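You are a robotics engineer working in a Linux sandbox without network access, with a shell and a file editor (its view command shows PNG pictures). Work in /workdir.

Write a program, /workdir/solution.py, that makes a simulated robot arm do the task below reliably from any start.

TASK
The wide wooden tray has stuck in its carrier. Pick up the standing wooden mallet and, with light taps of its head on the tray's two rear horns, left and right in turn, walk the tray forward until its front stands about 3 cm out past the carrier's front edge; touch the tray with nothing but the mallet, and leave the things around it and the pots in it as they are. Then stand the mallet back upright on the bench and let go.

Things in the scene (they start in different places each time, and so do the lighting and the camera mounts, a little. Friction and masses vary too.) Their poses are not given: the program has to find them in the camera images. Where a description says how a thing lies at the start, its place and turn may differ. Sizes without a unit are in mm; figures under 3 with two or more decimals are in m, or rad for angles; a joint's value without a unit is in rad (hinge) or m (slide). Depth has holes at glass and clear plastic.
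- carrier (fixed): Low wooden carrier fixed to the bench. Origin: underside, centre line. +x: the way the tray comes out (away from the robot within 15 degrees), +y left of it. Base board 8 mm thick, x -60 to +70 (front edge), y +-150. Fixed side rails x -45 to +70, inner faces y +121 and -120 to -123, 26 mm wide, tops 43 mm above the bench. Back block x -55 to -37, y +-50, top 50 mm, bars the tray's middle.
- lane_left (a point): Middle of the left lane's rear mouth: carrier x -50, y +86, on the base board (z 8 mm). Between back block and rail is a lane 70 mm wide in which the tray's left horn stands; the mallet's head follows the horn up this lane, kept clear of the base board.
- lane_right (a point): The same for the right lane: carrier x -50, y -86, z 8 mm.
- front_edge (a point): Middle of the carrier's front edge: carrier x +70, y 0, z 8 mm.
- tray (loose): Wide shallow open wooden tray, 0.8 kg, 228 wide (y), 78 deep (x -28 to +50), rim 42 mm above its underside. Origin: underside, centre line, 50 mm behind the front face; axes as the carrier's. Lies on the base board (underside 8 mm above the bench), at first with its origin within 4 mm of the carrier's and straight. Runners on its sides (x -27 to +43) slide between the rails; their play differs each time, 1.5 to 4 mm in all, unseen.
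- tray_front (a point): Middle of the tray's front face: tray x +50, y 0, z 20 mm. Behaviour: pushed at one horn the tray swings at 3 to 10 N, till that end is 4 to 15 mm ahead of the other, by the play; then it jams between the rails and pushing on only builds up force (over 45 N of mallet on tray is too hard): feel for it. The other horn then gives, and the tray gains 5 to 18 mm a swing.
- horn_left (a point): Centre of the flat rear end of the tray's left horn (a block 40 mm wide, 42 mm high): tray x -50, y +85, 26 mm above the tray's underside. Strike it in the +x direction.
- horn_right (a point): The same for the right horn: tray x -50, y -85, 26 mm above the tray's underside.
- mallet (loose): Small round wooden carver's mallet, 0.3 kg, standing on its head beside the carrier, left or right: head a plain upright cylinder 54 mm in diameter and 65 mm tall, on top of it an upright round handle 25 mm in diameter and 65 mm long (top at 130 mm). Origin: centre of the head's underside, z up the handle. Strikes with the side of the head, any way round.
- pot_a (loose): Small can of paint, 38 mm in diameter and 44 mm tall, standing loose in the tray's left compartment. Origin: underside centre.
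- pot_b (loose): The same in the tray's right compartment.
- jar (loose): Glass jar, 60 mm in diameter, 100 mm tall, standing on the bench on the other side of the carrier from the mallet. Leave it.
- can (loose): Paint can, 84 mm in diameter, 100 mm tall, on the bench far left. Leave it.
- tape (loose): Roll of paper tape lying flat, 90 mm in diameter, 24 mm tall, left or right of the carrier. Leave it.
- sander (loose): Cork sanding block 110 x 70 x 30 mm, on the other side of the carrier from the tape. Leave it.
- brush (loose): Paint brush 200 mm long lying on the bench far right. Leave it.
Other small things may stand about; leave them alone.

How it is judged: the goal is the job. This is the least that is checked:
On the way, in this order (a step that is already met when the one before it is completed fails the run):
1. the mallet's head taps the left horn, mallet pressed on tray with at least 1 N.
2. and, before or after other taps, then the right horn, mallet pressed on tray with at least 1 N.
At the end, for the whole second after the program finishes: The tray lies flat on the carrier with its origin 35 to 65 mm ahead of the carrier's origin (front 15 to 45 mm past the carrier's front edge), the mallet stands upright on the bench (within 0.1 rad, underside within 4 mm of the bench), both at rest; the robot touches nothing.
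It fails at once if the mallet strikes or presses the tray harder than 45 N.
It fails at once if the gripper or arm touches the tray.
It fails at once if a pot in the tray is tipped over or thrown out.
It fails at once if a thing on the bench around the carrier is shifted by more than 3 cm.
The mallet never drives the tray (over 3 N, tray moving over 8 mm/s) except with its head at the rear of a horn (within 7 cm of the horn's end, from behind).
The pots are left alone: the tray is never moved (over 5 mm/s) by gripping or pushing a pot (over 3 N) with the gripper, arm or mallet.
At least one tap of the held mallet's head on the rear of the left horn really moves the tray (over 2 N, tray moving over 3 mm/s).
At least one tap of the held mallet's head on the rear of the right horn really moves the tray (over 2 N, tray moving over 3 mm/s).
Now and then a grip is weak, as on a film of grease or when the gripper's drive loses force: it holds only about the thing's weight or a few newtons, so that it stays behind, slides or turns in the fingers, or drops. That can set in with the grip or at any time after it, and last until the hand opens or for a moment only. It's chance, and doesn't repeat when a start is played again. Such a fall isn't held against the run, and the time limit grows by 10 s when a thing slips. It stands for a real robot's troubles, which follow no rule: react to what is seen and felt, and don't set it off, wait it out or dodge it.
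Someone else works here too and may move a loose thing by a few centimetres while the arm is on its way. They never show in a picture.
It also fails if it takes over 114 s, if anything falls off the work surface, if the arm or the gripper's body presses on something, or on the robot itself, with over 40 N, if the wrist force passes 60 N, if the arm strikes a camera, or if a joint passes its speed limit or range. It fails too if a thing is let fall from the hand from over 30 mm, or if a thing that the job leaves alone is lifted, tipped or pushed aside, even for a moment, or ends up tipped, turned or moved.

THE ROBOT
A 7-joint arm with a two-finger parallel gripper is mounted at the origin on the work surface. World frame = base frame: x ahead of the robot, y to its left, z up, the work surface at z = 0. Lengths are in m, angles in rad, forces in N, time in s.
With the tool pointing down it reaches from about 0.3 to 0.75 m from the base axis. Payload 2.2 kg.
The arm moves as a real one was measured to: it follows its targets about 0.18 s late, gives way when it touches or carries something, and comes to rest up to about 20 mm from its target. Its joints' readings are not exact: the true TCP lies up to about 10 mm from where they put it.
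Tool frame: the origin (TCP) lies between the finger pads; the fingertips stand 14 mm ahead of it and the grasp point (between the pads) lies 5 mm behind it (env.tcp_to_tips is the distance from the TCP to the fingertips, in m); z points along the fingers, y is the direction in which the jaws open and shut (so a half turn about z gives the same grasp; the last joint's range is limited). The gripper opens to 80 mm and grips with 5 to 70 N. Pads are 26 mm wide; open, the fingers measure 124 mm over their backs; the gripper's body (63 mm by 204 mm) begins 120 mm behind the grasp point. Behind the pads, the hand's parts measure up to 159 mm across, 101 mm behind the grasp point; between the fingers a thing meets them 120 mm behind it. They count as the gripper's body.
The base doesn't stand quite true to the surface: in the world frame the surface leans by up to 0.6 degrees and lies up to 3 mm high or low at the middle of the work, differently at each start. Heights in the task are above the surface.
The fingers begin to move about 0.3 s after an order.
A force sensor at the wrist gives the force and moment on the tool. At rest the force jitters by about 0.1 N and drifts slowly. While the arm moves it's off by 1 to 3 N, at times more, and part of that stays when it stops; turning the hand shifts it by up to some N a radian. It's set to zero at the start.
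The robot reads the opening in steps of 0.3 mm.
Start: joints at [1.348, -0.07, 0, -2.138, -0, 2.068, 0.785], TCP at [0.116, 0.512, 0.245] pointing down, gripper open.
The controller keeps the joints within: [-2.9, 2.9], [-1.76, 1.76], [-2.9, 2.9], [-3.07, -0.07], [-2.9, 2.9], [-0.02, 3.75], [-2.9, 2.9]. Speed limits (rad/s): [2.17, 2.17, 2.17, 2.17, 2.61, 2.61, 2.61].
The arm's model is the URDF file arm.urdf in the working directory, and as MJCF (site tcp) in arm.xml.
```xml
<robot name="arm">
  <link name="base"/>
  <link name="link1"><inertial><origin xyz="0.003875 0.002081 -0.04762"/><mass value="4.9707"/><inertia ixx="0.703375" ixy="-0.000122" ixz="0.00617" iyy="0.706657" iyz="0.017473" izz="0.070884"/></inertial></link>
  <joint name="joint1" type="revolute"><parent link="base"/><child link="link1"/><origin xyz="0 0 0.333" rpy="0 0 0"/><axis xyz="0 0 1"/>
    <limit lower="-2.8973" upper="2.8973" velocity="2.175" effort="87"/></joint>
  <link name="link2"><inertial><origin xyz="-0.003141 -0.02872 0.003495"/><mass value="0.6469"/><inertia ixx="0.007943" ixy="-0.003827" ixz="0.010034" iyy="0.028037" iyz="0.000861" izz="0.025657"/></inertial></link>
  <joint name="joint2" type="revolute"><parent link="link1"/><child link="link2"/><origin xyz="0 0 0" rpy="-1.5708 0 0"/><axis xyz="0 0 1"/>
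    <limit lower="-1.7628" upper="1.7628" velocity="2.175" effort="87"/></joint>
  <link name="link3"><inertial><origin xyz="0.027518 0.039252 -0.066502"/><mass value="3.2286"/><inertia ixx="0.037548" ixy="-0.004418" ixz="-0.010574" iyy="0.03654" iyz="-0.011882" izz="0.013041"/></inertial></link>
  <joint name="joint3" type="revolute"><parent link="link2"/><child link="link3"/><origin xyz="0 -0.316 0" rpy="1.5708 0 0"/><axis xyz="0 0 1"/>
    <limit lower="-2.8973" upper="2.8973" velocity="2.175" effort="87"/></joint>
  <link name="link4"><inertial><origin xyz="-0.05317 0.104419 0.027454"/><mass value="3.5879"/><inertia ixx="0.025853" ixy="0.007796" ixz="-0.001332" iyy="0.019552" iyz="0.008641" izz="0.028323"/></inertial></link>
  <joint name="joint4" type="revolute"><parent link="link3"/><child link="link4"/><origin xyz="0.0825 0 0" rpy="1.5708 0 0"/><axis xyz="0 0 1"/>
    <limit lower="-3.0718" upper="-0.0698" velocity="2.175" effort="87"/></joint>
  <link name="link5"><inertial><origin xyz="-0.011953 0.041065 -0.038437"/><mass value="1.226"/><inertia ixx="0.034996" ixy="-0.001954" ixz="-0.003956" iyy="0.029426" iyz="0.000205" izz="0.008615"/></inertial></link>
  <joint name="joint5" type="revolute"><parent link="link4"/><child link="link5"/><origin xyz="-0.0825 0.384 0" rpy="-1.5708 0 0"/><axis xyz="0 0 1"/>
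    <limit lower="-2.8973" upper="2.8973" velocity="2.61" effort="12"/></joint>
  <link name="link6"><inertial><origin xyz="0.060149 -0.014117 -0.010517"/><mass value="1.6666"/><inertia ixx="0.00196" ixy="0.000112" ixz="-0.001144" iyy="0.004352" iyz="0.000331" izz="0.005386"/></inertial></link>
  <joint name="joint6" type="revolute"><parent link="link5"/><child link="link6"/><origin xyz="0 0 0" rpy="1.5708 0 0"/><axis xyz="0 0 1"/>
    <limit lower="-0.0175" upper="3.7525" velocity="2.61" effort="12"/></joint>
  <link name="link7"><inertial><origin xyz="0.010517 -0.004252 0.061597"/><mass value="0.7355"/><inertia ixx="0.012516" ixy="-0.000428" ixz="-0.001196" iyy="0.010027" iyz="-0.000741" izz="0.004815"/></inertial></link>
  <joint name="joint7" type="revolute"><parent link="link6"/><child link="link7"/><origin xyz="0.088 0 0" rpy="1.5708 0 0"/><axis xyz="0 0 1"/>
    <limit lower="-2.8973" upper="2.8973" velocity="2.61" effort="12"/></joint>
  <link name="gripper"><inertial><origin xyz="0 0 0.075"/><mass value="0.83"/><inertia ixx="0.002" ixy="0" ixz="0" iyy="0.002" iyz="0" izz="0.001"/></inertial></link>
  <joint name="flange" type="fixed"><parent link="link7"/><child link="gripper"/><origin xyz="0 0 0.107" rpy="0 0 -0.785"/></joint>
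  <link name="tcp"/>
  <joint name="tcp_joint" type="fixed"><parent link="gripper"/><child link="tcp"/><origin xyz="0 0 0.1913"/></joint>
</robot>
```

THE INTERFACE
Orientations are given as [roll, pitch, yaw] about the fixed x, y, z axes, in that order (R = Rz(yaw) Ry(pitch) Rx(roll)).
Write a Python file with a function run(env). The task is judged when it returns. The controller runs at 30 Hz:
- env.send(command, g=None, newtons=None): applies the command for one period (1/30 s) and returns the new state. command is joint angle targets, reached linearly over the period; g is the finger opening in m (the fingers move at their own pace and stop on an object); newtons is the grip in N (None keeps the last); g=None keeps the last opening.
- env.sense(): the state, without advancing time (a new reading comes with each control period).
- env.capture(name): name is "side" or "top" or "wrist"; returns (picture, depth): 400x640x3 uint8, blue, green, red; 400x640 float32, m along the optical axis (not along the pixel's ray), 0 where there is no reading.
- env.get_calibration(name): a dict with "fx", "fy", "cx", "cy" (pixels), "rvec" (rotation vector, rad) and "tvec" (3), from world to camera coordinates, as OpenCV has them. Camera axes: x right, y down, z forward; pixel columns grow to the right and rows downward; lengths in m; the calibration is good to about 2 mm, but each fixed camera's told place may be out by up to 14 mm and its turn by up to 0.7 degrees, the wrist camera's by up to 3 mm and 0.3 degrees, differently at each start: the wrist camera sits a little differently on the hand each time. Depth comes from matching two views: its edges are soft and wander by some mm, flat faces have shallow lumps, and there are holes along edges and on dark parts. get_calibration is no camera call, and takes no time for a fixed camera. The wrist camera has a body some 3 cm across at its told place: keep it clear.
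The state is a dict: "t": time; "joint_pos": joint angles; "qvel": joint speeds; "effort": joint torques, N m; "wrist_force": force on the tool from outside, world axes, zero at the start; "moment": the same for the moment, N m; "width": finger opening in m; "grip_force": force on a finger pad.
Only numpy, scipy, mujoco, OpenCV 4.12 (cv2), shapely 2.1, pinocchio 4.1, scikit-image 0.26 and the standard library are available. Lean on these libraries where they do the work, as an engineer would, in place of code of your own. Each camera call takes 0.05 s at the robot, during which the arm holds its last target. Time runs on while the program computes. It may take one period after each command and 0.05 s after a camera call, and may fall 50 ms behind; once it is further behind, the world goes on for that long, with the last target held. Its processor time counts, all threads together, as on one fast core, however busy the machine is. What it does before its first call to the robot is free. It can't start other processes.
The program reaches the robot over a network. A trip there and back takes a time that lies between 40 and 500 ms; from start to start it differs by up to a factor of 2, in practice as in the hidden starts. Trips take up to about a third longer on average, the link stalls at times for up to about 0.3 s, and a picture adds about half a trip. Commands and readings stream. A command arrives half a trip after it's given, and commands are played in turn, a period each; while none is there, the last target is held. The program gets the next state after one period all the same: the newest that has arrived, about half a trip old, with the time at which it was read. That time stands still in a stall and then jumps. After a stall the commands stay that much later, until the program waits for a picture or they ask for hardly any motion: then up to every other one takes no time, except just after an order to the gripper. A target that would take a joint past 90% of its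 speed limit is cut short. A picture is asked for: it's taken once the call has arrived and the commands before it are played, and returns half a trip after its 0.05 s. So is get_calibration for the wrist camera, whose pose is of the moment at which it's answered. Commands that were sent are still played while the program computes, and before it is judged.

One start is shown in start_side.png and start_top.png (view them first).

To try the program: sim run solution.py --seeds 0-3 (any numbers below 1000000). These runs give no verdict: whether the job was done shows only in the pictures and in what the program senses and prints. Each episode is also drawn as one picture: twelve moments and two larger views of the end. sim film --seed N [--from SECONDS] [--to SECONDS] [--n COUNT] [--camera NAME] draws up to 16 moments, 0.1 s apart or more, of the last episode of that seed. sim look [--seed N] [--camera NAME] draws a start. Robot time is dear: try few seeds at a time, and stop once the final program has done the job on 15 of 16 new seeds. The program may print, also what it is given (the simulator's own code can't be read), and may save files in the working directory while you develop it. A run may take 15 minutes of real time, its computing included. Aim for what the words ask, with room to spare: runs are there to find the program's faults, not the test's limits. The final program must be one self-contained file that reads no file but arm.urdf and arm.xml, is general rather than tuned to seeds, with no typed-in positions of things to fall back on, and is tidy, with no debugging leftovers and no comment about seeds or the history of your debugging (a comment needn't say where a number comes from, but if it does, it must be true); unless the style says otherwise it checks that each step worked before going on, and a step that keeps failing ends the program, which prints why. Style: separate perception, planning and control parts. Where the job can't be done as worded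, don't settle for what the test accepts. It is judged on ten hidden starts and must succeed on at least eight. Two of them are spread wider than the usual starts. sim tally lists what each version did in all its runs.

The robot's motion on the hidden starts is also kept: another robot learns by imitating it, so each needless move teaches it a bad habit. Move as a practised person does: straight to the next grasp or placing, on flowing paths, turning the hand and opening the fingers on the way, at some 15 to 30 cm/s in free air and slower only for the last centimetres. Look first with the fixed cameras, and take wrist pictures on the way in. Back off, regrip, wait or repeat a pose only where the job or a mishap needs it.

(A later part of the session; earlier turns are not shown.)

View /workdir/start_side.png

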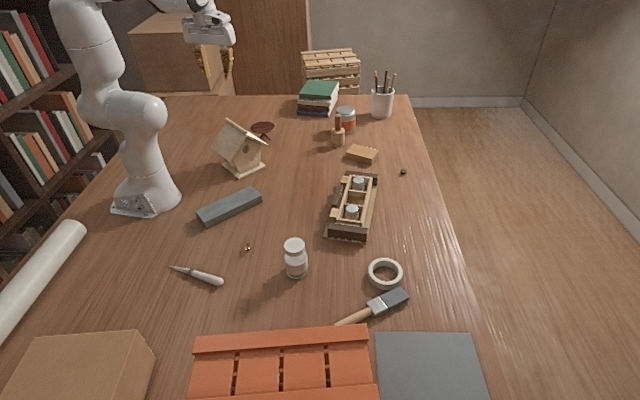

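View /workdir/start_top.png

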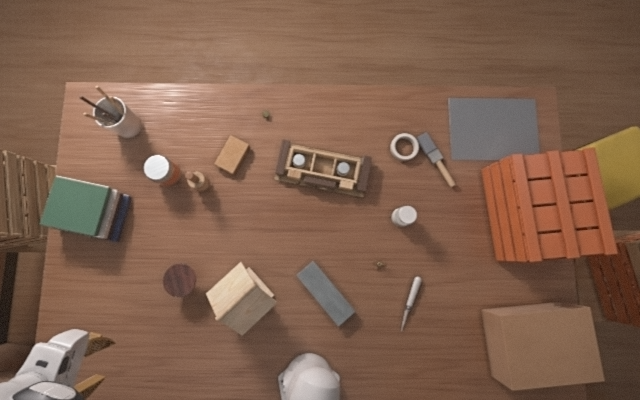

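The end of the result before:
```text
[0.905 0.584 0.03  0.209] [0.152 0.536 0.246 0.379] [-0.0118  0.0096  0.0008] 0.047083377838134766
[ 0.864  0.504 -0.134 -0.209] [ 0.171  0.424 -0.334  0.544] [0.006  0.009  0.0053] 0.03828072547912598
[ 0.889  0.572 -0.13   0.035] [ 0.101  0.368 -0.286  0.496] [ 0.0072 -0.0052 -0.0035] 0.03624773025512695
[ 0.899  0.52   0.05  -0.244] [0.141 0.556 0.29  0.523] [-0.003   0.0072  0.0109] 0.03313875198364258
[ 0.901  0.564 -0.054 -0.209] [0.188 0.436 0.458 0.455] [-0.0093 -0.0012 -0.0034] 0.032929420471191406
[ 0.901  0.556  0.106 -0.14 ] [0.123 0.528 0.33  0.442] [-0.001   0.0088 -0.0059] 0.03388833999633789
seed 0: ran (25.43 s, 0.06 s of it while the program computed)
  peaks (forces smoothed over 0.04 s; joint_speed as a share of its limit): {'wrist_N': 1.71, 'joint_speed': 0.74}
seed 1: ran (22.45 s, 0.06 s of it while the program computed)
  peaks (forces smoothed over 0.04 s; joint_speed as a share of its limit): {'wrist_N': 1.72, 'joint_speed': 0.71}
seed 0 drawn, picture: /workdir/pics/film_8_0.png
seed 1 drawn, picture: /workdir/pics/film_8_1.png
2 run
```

```bash
cd /workdir; python -c "import matplotlib; print(matplotlib.__version__)"; cat > dev/a1.py <<'E'
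from e1 import *
import glob
np.set_printoptions(precision=4,suppress=True,linewidth=170)
rows=[]
for f in sorted(glob.glob('data/e1_*')):
    log,pics,c,ml=pickle.load(open(f,'rb'))
    for i,(q,s) in list(enumerate(log))[::12]:
        p,R,_=fk(q);p2,R2,_=fk(s['joint_pos'])
        print(i,round(s['t'],2),p,(p2-p)*1000,(s['joint_pos']-q).round(3),s['wrist_force'].round(1))
    print()
for im,d,cal,s,n in pics:
    v,u=np.mgrid[:400,:640];P=np.stack([(u-cal['cx'])/cal['fx']*d,(v-cal['cy'])/cal['fy']*d,d],-1);P=(P-cal['tvec'])@cv2.Rodrigues(cal['rvec'])[0]
    h=cv2.applyColorMap(np.clip((P[...,2]+.01)/.1*255,0,255).astype('uint8'),cv2.COLORMAP_TURBO); h[d==0]=0
    rows.append(np.hstack([im,h]))
cv2.imwrite('pics/a.png',np.vstack(rows))
E
python dev/a1.py
```

View /workdir/pics/a.png

View /workdir/pics/film_8_0.png

```text
0 0.42 [0.1159 0.5117 0.2431] [ 0.0024  0.0005 -0.1938] [-0.     0.003 -0.     0.004  0.    -0.005 -0.   ] [ 0.3  0.3 -0.2]
12 0.82 [0.1163 0.5115 0.26  ] [ -0.35     0.1951 -17.0889] [ 0.001  0.018  0.    -0.024  0.     0.037 -0.   ] [-0.1  0.2 -0.2]
24 1.21 [0.1337 0.5005 0.2583] [-17.0758  14.2353  -8.2929] [ 0.033  0.031  0.005  0.012  0.001  0.024 -0.01 ] [ 0.3  0.3 -0.3]
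36 1.62 [0.1907 0.4644 0.2529] [-61.2557  46.1305  -1.7885] [ 0.13   0.071  0.01   0.075  0.002  0.001 -0.038] [-1.2  1.7 -0.7]
48 2.02 [0.2826 0.4063 0.2441] [-98.4954  72.8151   3.4445] [ 0.233  0.057  0.007  0.074  0.004 -0.024 -0.063] [-1.   0.4 -0.6]
60 2.42 [0.3862 0.3407 0.2343] [-115.0544   75.9954    7.1296] [ 0.273 -0.041 -0.003 -0.022  0.002 -0.042 -0.077] [-0.7 -1.5  1.1]
72 2.82 [0.4735 0.2855 0.2259] [-105.4379   56.7751    8.4324] [ 0.219 -0.144 -0.013 -0.145 -0.    -0.013 -0.097] [-2.2 -1.1  1.7]
84 3.2 [0.5236 0.2538 0.2212] [-72.6239  30.2415   4.1454] [ 0.131 -0.137 -0.021 -0.159 -0.001  0.01  -0.089] [ 0.1 -0.3 -1.6]
96 3.62 [0.536 0.246 0.22 ] [-22.9505   2.3885  -2.689 ] [ 0.045 -0.05  -0.024 -0.071 -0.     0.015 -0.049] [-1.3 -0.6 -1.2]
108 4.02 [0.536 0.246 0.22 ] [-3.5325 -4.9341 -5.4245] [ 0.013 -0.009 -0.018 -0.025  0.     0.015 -0.027] [-2.3  0.  -0.3]
120 4.42 [0.536 0.246 0.22 ] [-3.0434 -3.689  -5.0864] [ 0.012 -0.007 -0.016 -0.023  0.     0.015 -0.023] [-2.2 -0.   0. ]
132 5.56 [0.5358 0.2446 0.22  ] [-2.7971 -2.2551 -5.0854] [ 0.014 -0.005 -0.015 -0.02  -0.     0.014 -0.021] [-2.2 -0.  -0.2]
144 5.96 [0.5262 0.1888 0.22  ] [ 6.8931 53.1625 -5.0841] [ 0.087  0.082 -0.005  0.094 -0.001 -0.012  0.063] [-2.7  0.3 -0.3]
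156 6.36 [0.5072 0.077  0.22  ] [ 29.7092 130.0832  -8.4544] [ 0.214  0.2    0.003  0.227  0.002 -0.041  0.224] [-2.1  2.  -0.8]
168 6.76 [0.4964 0.014  0.22  ] [22.295  77.6131 -5.7033] [ 0.16   0.118 -0.014  0.129  0.001 -0.041  0.158] [-1.6 -0.7  0.9]
180 7.16 [0.496  0.0113 0.22  ] [ 3.5019  3.3861 -4.1116] [ 0.028  0.037 -0.022  0.037  0.    -0.028  0.022] [-2.8  0.4 -0.3]
192 7.55 [0.496  0.0113 0.22  ] [ 0.9443  0.4528 -4.7084] [ 0.014  0.029 -0.014  0.026  0.    -0.024  0.011] [-2.4 -0.1 -0. ]
204 8.69 [0.496  0.0113 0.22  ] [ 0.9572  0.7276 -4.6796] [ 0.014  0.029 -0.013  0.026  0.    -0.024  0.011] [-2.1 -0.1  0.1]
216 9.11 [0.4892 0.043  0.1824] [  7.6872 -30.9112  32.9093] [-0.04  -0.004 -0.024  0.093 -0.001 -0.124 -0.053] [-2.  -0.3  0.2]
228 9.5 [0.4787 0.0924 0.1235] [ 13.1885 -63.711   70.1012] [-0.131 -0.088 -0.001  0.104 -0.    -0.207 -0.143] [-2.3 -0.8  0. ]
240 9.91 [0.4781 0.0954 0.12  ] [-1.4427 -8.6946  7.1653] [-0.028 -0.01   0.011  0.014  0.    -0.042 -0.035] [-2.4  0.6 -0.9]
252 10.31 [0.4781 0.0954 0.12  ] [-2.7897 -2.1676 -4.2378] [-0.013  0.014  0.01   0.01   0.    -0.019 -0.022] [-1.8 -0.2  0.1]
264 11.45 [0.4781 0.0954 0.12  ] [-2.7277 -2.2881 -4.2269] [-0.013  0.014  0.009  0.01   0.    -0.019 -0.022] [-1.8 -0.1  0.1]
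276 11.85 [0.4823 0.0963 0.12  ] [-6.9233 -3.1798 -4.2273] [-0.013  0.003  0.009 -0.004  0.    -0.016 -0.022] [-1.8 -0.2  0.2]
288 12.24 [0.4984 0.0997 0.12  ] [-22.5309  -6.5062  -4.0767] [-0.013 -0.041  0.009 -0.06   0.    -0.002 -0.022] [-2.  -0.1  0.4]
300 12.63 [0.5198 0.1043 0.12  ] [-33.2717  -8.938   -0.8669] [-0.014 -0.083  0.009 -0.11   0.     0.018 -0.023] [-2.5  0.   0.9]
312 13.05 [0.5341 0.1073 0.12  ] [-23.2159  -7.0991  -2.2136] [-0.014 -0.06   0.009 -0.09   0.     0.032 -0.023] [-2.6  0.3  0.4]
324 13.45 [0.5368 0.1079 0.12  ] [-6.8178 -3.8632 -3.7738] [-0.014 -0.02   0.009 -0.043  0.     0.035 -0.023] [-2.2 -0.6  0.2]
336 13.85 [0.5368 0.1079 0.12  ] [-1.3734 -2.7738 -4.497 ] [-0.014 -0.005  0.009 -0.024  0.     0.031 -0.023] [-2.   0.2 -0.5]
348 14.24 [0.5014 0.1004 0.12  ] [34.1074  4.7654 -4.4347] [-0.014  0.09   0.01   0.105 -0.    -0.003 -0.022] [-2.2  0.4 -0.3]
360 14.64 [0.4781 0.0954 0.12  ] [45.4108  7.3594 -9.2678] [-0.013  0.14   0.009  0.157  0.    -0.022 -0.022] [-0.9  0.6  0.6]
372 15.05 [0.4781 0.0953 0.12  ] [ 2.3143 -1.2041 -5.4379] [-0.013  0.031  0.009  0.029  0.    -0.022 -0.021] [-2.6  0.2  0.2]
384 15.44 [0.4915 0.0321 0.12  ] [-12.8403  61.7175  -4.5146] [ 0.1    0.011  0.028  0.006 -0.    -0.018  0.11 ] [-1.9 -0.2  0.2]
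396 15.84 [ 0.5126 -0.0669  0.12  ] [-27.6653 123.4944  -4.4105] [ 0.247 -0.053 -0.001 -0.077 -0.001  0.002  0.25 ] [-2.3  0.7 -0.5]
408 16.25 [ 0.5138 -0.0728  0.12  ] [-11.5911   9.6148  -0.5253] [ 0.038 -0.03  -0.022 -0.039 -0.     0.005  0.03 ] [-2.4 -0.9 -0.7]
420 16.64 [ 0.5138 -0.0728  0.12  ] [-5.5754 -0.1857 -4.0144] [ 0.01  -0.003 -0.012 -0.015  0.     0.005  0.007] [-1.8  0.2  0.1]
432 17.8 [ 0.5139 -0.0728  0.12  ] [-5.2658  0.7095 -3.8711] [ 0.01  -0.003 -0.01  -0.014  0.     0.005  0.007] [-2.6 -0.1 -0. ]
444 18.2 [ 0.5226 -0.071   0.12  ] [-13.9822  -1.1424  -3.8687] [ 0.009 -0.025 -0.014 -0.044  0.001  0.013  0.234] [-2.3 -0.   0.2]
456 18.6 [ 0.5493 -0.0653  0.12  ] [-35.1421  -6.1022  -2.2799] [-0.001 -0.084 -0.019 -0.123  0.003  0.038  0.761] [-2.7 -0.1  0. ]
468 19.0 [ 0.5701 -0.0609  0.12  ] [-30.4096  -7.3354  -2.1601] [-0.017 -0.081 -0.003 -0.126  0.002  0.058  0.674] [-1.3  0.5 -1. ]
480 19.4 [ 0.5725 -0.0604  0.12  ] [-8.6421 -3.6611 -3.8343] [-0.019 -0.023  0.01  -0.048  0.     0.037  0.144] [ 1.2 -0.6 -0.2]
492 19.79 [ 0.5725 -0.0604  0.12  ] [-2.324  -0.457  -4.9377] [-0.012 -0.004  0.01  -0.024  0.     0.03   0.016] [ 0.7  0.4 -0.3]
504 20.2 [ 0.5725 -0.0604  0.12  ] [-2.2614 -0.3854 -4.8325] [-0.012 -0.004  0.01  -0.024  0.     0.029  0.013] [0.4 0.6 0.1]

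0 0.61 [0.1159 0.5117 0.2431] [-0.0006  0.0009 -0.1987] [-0.     0.003  0.     0.004  0.    -0.005 -0.   ] [0.1 0.  0.3]
12 1.01 [0.1163 0.5115 0.26  ] [ -0.3582   0.1818 -17.0286] [ 0.001  0.018  0.    -0.024  0.     0.037 -0.001] [ 0.1 -0.1 -0.1]
24 1.43 [0.1345 0.5023 0.2583] [-18.3548  10.4581 -13.9139] [ 0.033  0.029  0.005 -0.003  0.001  0.031 -0.029] [ 0.   0.2 -1.1]
36 1.82 [0.1943 0.4722 0.2529] [-75.9516  41.9105  -1.9903] [ 0.151  0.047  0.013  0.047  0.002  0.007 -0.117] [-0.2  0.2  0.1]
48 2.21 [0.2905 0.4238 0.2441] [-141.5855   80.9522    6.3532] [ 0.302  0.029  0.011  0.049  0.002 -0.017 -0.23 ] [-2.1  0.3  0.3]
60 2.62 [0.3991 0.369  0.2343] [-173.7288   94.5373   10.6399] [ 0.371 -0.084  0.001 -0.068  0.    -0.026 -0.296] [ 1.  -0.7 -0.2]
72 3.02 [0.4906 0.323  0.2259] [-169.433    78.8294   14.2022] [ 0.325 -0.214 -0.01  -0.224 -0.002 -0.006 -0.321] [ 0.7 -3.9  2.1]
84 3.42 [0.5431 0.2965 0.2212] [-122.4173   46.4549    8.8048] [ 0.202 -0.222 -0.018 -0.266 -0.002  0.031 -0.258] [ 0.6 -2.7  1. ]
96 3.83 [0.556 0.29  0.22 ] [-50.0937  13.2678   0.2264] [ 0.083 -0.11  -0.023 -0.151 -0.     0.039 -0.129] [ 4.  -3.5  0.2]
108 4.21 [0.556 0.29  0.22 ] [-7.4974 -2.7078 -5.5551] [ 0.023 -0.027 -0.021 -0.056  0.     0.038 -0.045] [ 3.3 -3.8  0.3]
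120 4.62 [0.556 0.29  0.22 ] [-0.2504 -3.2775 -5.9738] [ 0.012 -0.008 -0.016 -0.03   0.     0.031 -0.024] [ 2.  -3.8 -0.1]
132 6.28 [0.5552 0.2887 0.22  ] [ 0.3791 -1.5306 -5.7461] [ 0.013 -0.004 -0.015 -0.024 -0.     0.029 -0.022] [ 1.9 -3.5 -0.2]
144 6.68 [0.5259 0.2368 0.22  ] [29.6984 50.3477 -5.748 ] [ 0.064  0.141 -0.009  0.175 -0.001 -0.024  0.035] [ 2.4 -3.7 -0.1]
156 7.09 [0.4672 0.1328 0.22  ] [ 89.4369 149.622   -6.4593] [ 0.193  0.406 -0.     0.49   0.003 -0.077  0.178] [ 2.2 -2.2  0.8]
168 7.5 [0.4341 0.0743 0.22  ] [ 88.8473 136.634   -8.9552] [ 0.222  0.4   -0.008  0.438  0.003 -0.07   0.223] [ 2.5 -2.7  0.2]
180 7.89 [0.4327 0.0718 0.22  ] [29.8496 35.9775 -3.471 ] [ 0.083  0.145 -0.019  0.146  0.    -0.039  0.079] [ 2.9 -3.3  0.6]
192 8.3 [0.4327 0.0718 0.22  ] [-0.1718 -0.4826 -2.6293] [ 0.015  0.026 -0.018  0.025  0.    -0.027  0.013] [ 2.4 -4.1 -0. ]
204 9.95 [0.4327 0.0718 0.22  ] [-1.078   1.0028 -3.2371] [ 0.015  0.024 -0.014  0.02  -0.    -0.024  0.013] [ 2.5 -3.6  0.1]
216 10.36 [0.4405 0.1032 0.1824] [ -8.9035 -30.3826  34.3749] [-0.039 -0.07  -0.025  0.032 -0.003 -0.129 -0.05 ] [ 2.5 -3.8  0. ]
228 10.76 [0.4527 0.1523 0.1235] [-20.4274 -77.711   91.1862] [-0.139 -0.245 -0.016  0.004 -0.    -0.269 -0.147] [ 1.7 -4.6  1.2]
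240 11.17 [0.4535 0.1552 0.12  ] [-11.8843 -38.4034  43.6068] [-0.08  -0.141  0.01  -0.03   0.    -0.115 -0.085] [ 0.7 -2.6 -0.2]
252 11.57 [0.4535 0.1552 0.12  ] [-8.8097 -4.7057 -6.9017] [-0.013  0.002  0.01  -0.014  0.    -0.007 -0.023] [ 2.2 -2.9 -0.7]
264 13.25 [0.4535 0.1552 0.12  ] [-5.2539 -3.7672 -5.1466] [-0.013  0.005  0.009 -0.006  0.    -0.007 -0.023] [ 2.6 -3.6 -0.1]
276 13.64 [0.4576 0.1542 0.12  ] [-9.4152 -2.7315 -5.148 ] [-0.009 -0.005  0.01  -0.018  0.    -0.005 -0.018] [ 2.6 -3.7 -0.4]
288 14.05 [0.4737 0.1502 0.12  ] [-25.3086   1.2039  -5.0759] [ 0.008 -0.042  0.011 -0.064 -0.     0.005  0.   ] [ 2.2 -3.3 -0.2]
300 14.45 [0.4949 0.1449 0.12  ] [-40.508    5.7213  -2.1514] [ 0.03  -0.088  0.005 -0.117 -0.     0.02   0.022] [ 2.  -3.5 -0.3]
312 14.85 [0.509  0.1414 0.12  ] [-36.1486   6.9646  -1.9878] [ 0.033 -0.081  0.    -0.113 -0.     0.031  0.036] [ 1.8 -3.6 -0.4]
324 15.24 [0.5117 0.1407 0.12  ] [-16.7465   3.5455  -3.1366] [ 0.016 -0.039 -0.001 -0.064  0.     0.033  0.027] [ 2.9 -3.1 -0.3]
336 15.64 [0.5117 0.1407 0.12  ] [-4.001   1.3943 -4.3668] [ 0.005 -0.009 -0.001 -0.028  0.     0.032  0.017] [ 3.  -3.9 -0.1]
348 16.05 [0.4766 0.1495 0.12  ] [32.6106 -7.3526 -4.4907] [-0.025  0.077 -0.006  0.085  0.     0.004 -0.019] [ 2.1 -3.4 -0.1]
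360 16.4 [0.4535 0.1552 0.12  ] [ 55.6559 -13.1239  -4.5058] [-0.056  0.131 -0.001  0.153 -0.    -0.011 -0.045] [ 2.  -3.5 -0.1]
372 16.85 [0.4535 0.1552 0.12  ] [ 18.4387  -3.2221 -11.1722] [-0.022  0.078  0.004  0.07   0.    -0.012 -0.032] [ 2.2 -3.5  0.1]
384 17.26 [0.4378 0.0924 0.12  ] [18.2032 61.6729 -5.1522] [ 0.095  0.113  0.023  0.125  0.003 -0.029  0.097] [ 2.5 -3.4 -0.1]
396 17.66 [ 0.4133 -0.0057  0.12  ] [ 40.8578 156.3182  -6.5957] [ 0.318  0.209  0.017  0.226  0.005 -0.039  0.317] [ 2.1 -1.5  0.1]
408 18.06 [ 0.4119 -0.0117  0.12  ] [23.4895 67.2416 -8.7381] [ 0.18   0.12  -0.026  0.115  0.    -0.03   0.164] [ 1.9 -3.8 -0.4]
420 18.45 [ 0.4119 -0.0117  0.12  ] [ 0.5024 -3.8099 -4.4156] [ 0.014  0.032 -0.026  0.028  0.    -0.025  0.007] [ 1.7 -4.6  0.2]
432 20.13 [ 0.4119 -0.0117  0.12  ] [-0.4119  0.7434 -4.3091] [ 0.012  0.027 -0.012  0.023  0.    -0.023  0.007] [ 2.2 -3.6 -0.1]
444 20.55 [ 0.4205 -0.0138  0.12  ] [-9.0602  2.9005 -4.3084] [ 0.008  0.002 -0.003 -0.004  0.003 -0.021  0.243] [ 2.2 -3.6 -0.3]
456 20.95 [ 0.447  -0.0204  0.12  ] [-35.2477   9.4909  -4.2345] [ 0.018 -0.074 -0.    -0.089  0.002 -0.012  0.946] [ 2.  -3.7  0. ]
468 21.33 [ 0.4676 -0.0256  0.12  ] [-50.1237  13.011   -1.9031] [ 0.032 -0.127 -0.009 -0.148  0.     0.005  1.137] [ 3.  -2.1  0. ]
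480 21.74 [ 0.4701 -0.0262  0.12  ] [-24.5686   4.8827  -0.2348] [ 0.019 -0.064 -0.012 -0.075  0.     0.006  0.45 ] [1.4 0.1 0.1]
492 22.14 [ 0.4701 -0.0262  0.12  ] [-6.6943  0.6996 -3.3896] [ 0.012 -0.008 -0.012 -0.019  0.     0.006  0.045] [ 0.7  0.4 -0.1]
504 22.55 [ 0.4701 -0.0262  0.12  ] [-5.2778  0.6078 -3.7625] [ 0.012 -0.003 -0.012 -0.015  0.     0.006  0.015] [-0.1  0.2 -0.2]

Traceback (most recent call last):
  File "<string>", line 1, in <module>
    import matplotlib; print(matplotlib.__version__)
    ^^^^^^^^^^^^^^^^^
ModuleNotFoundError: No module named 'matplotlib'
```

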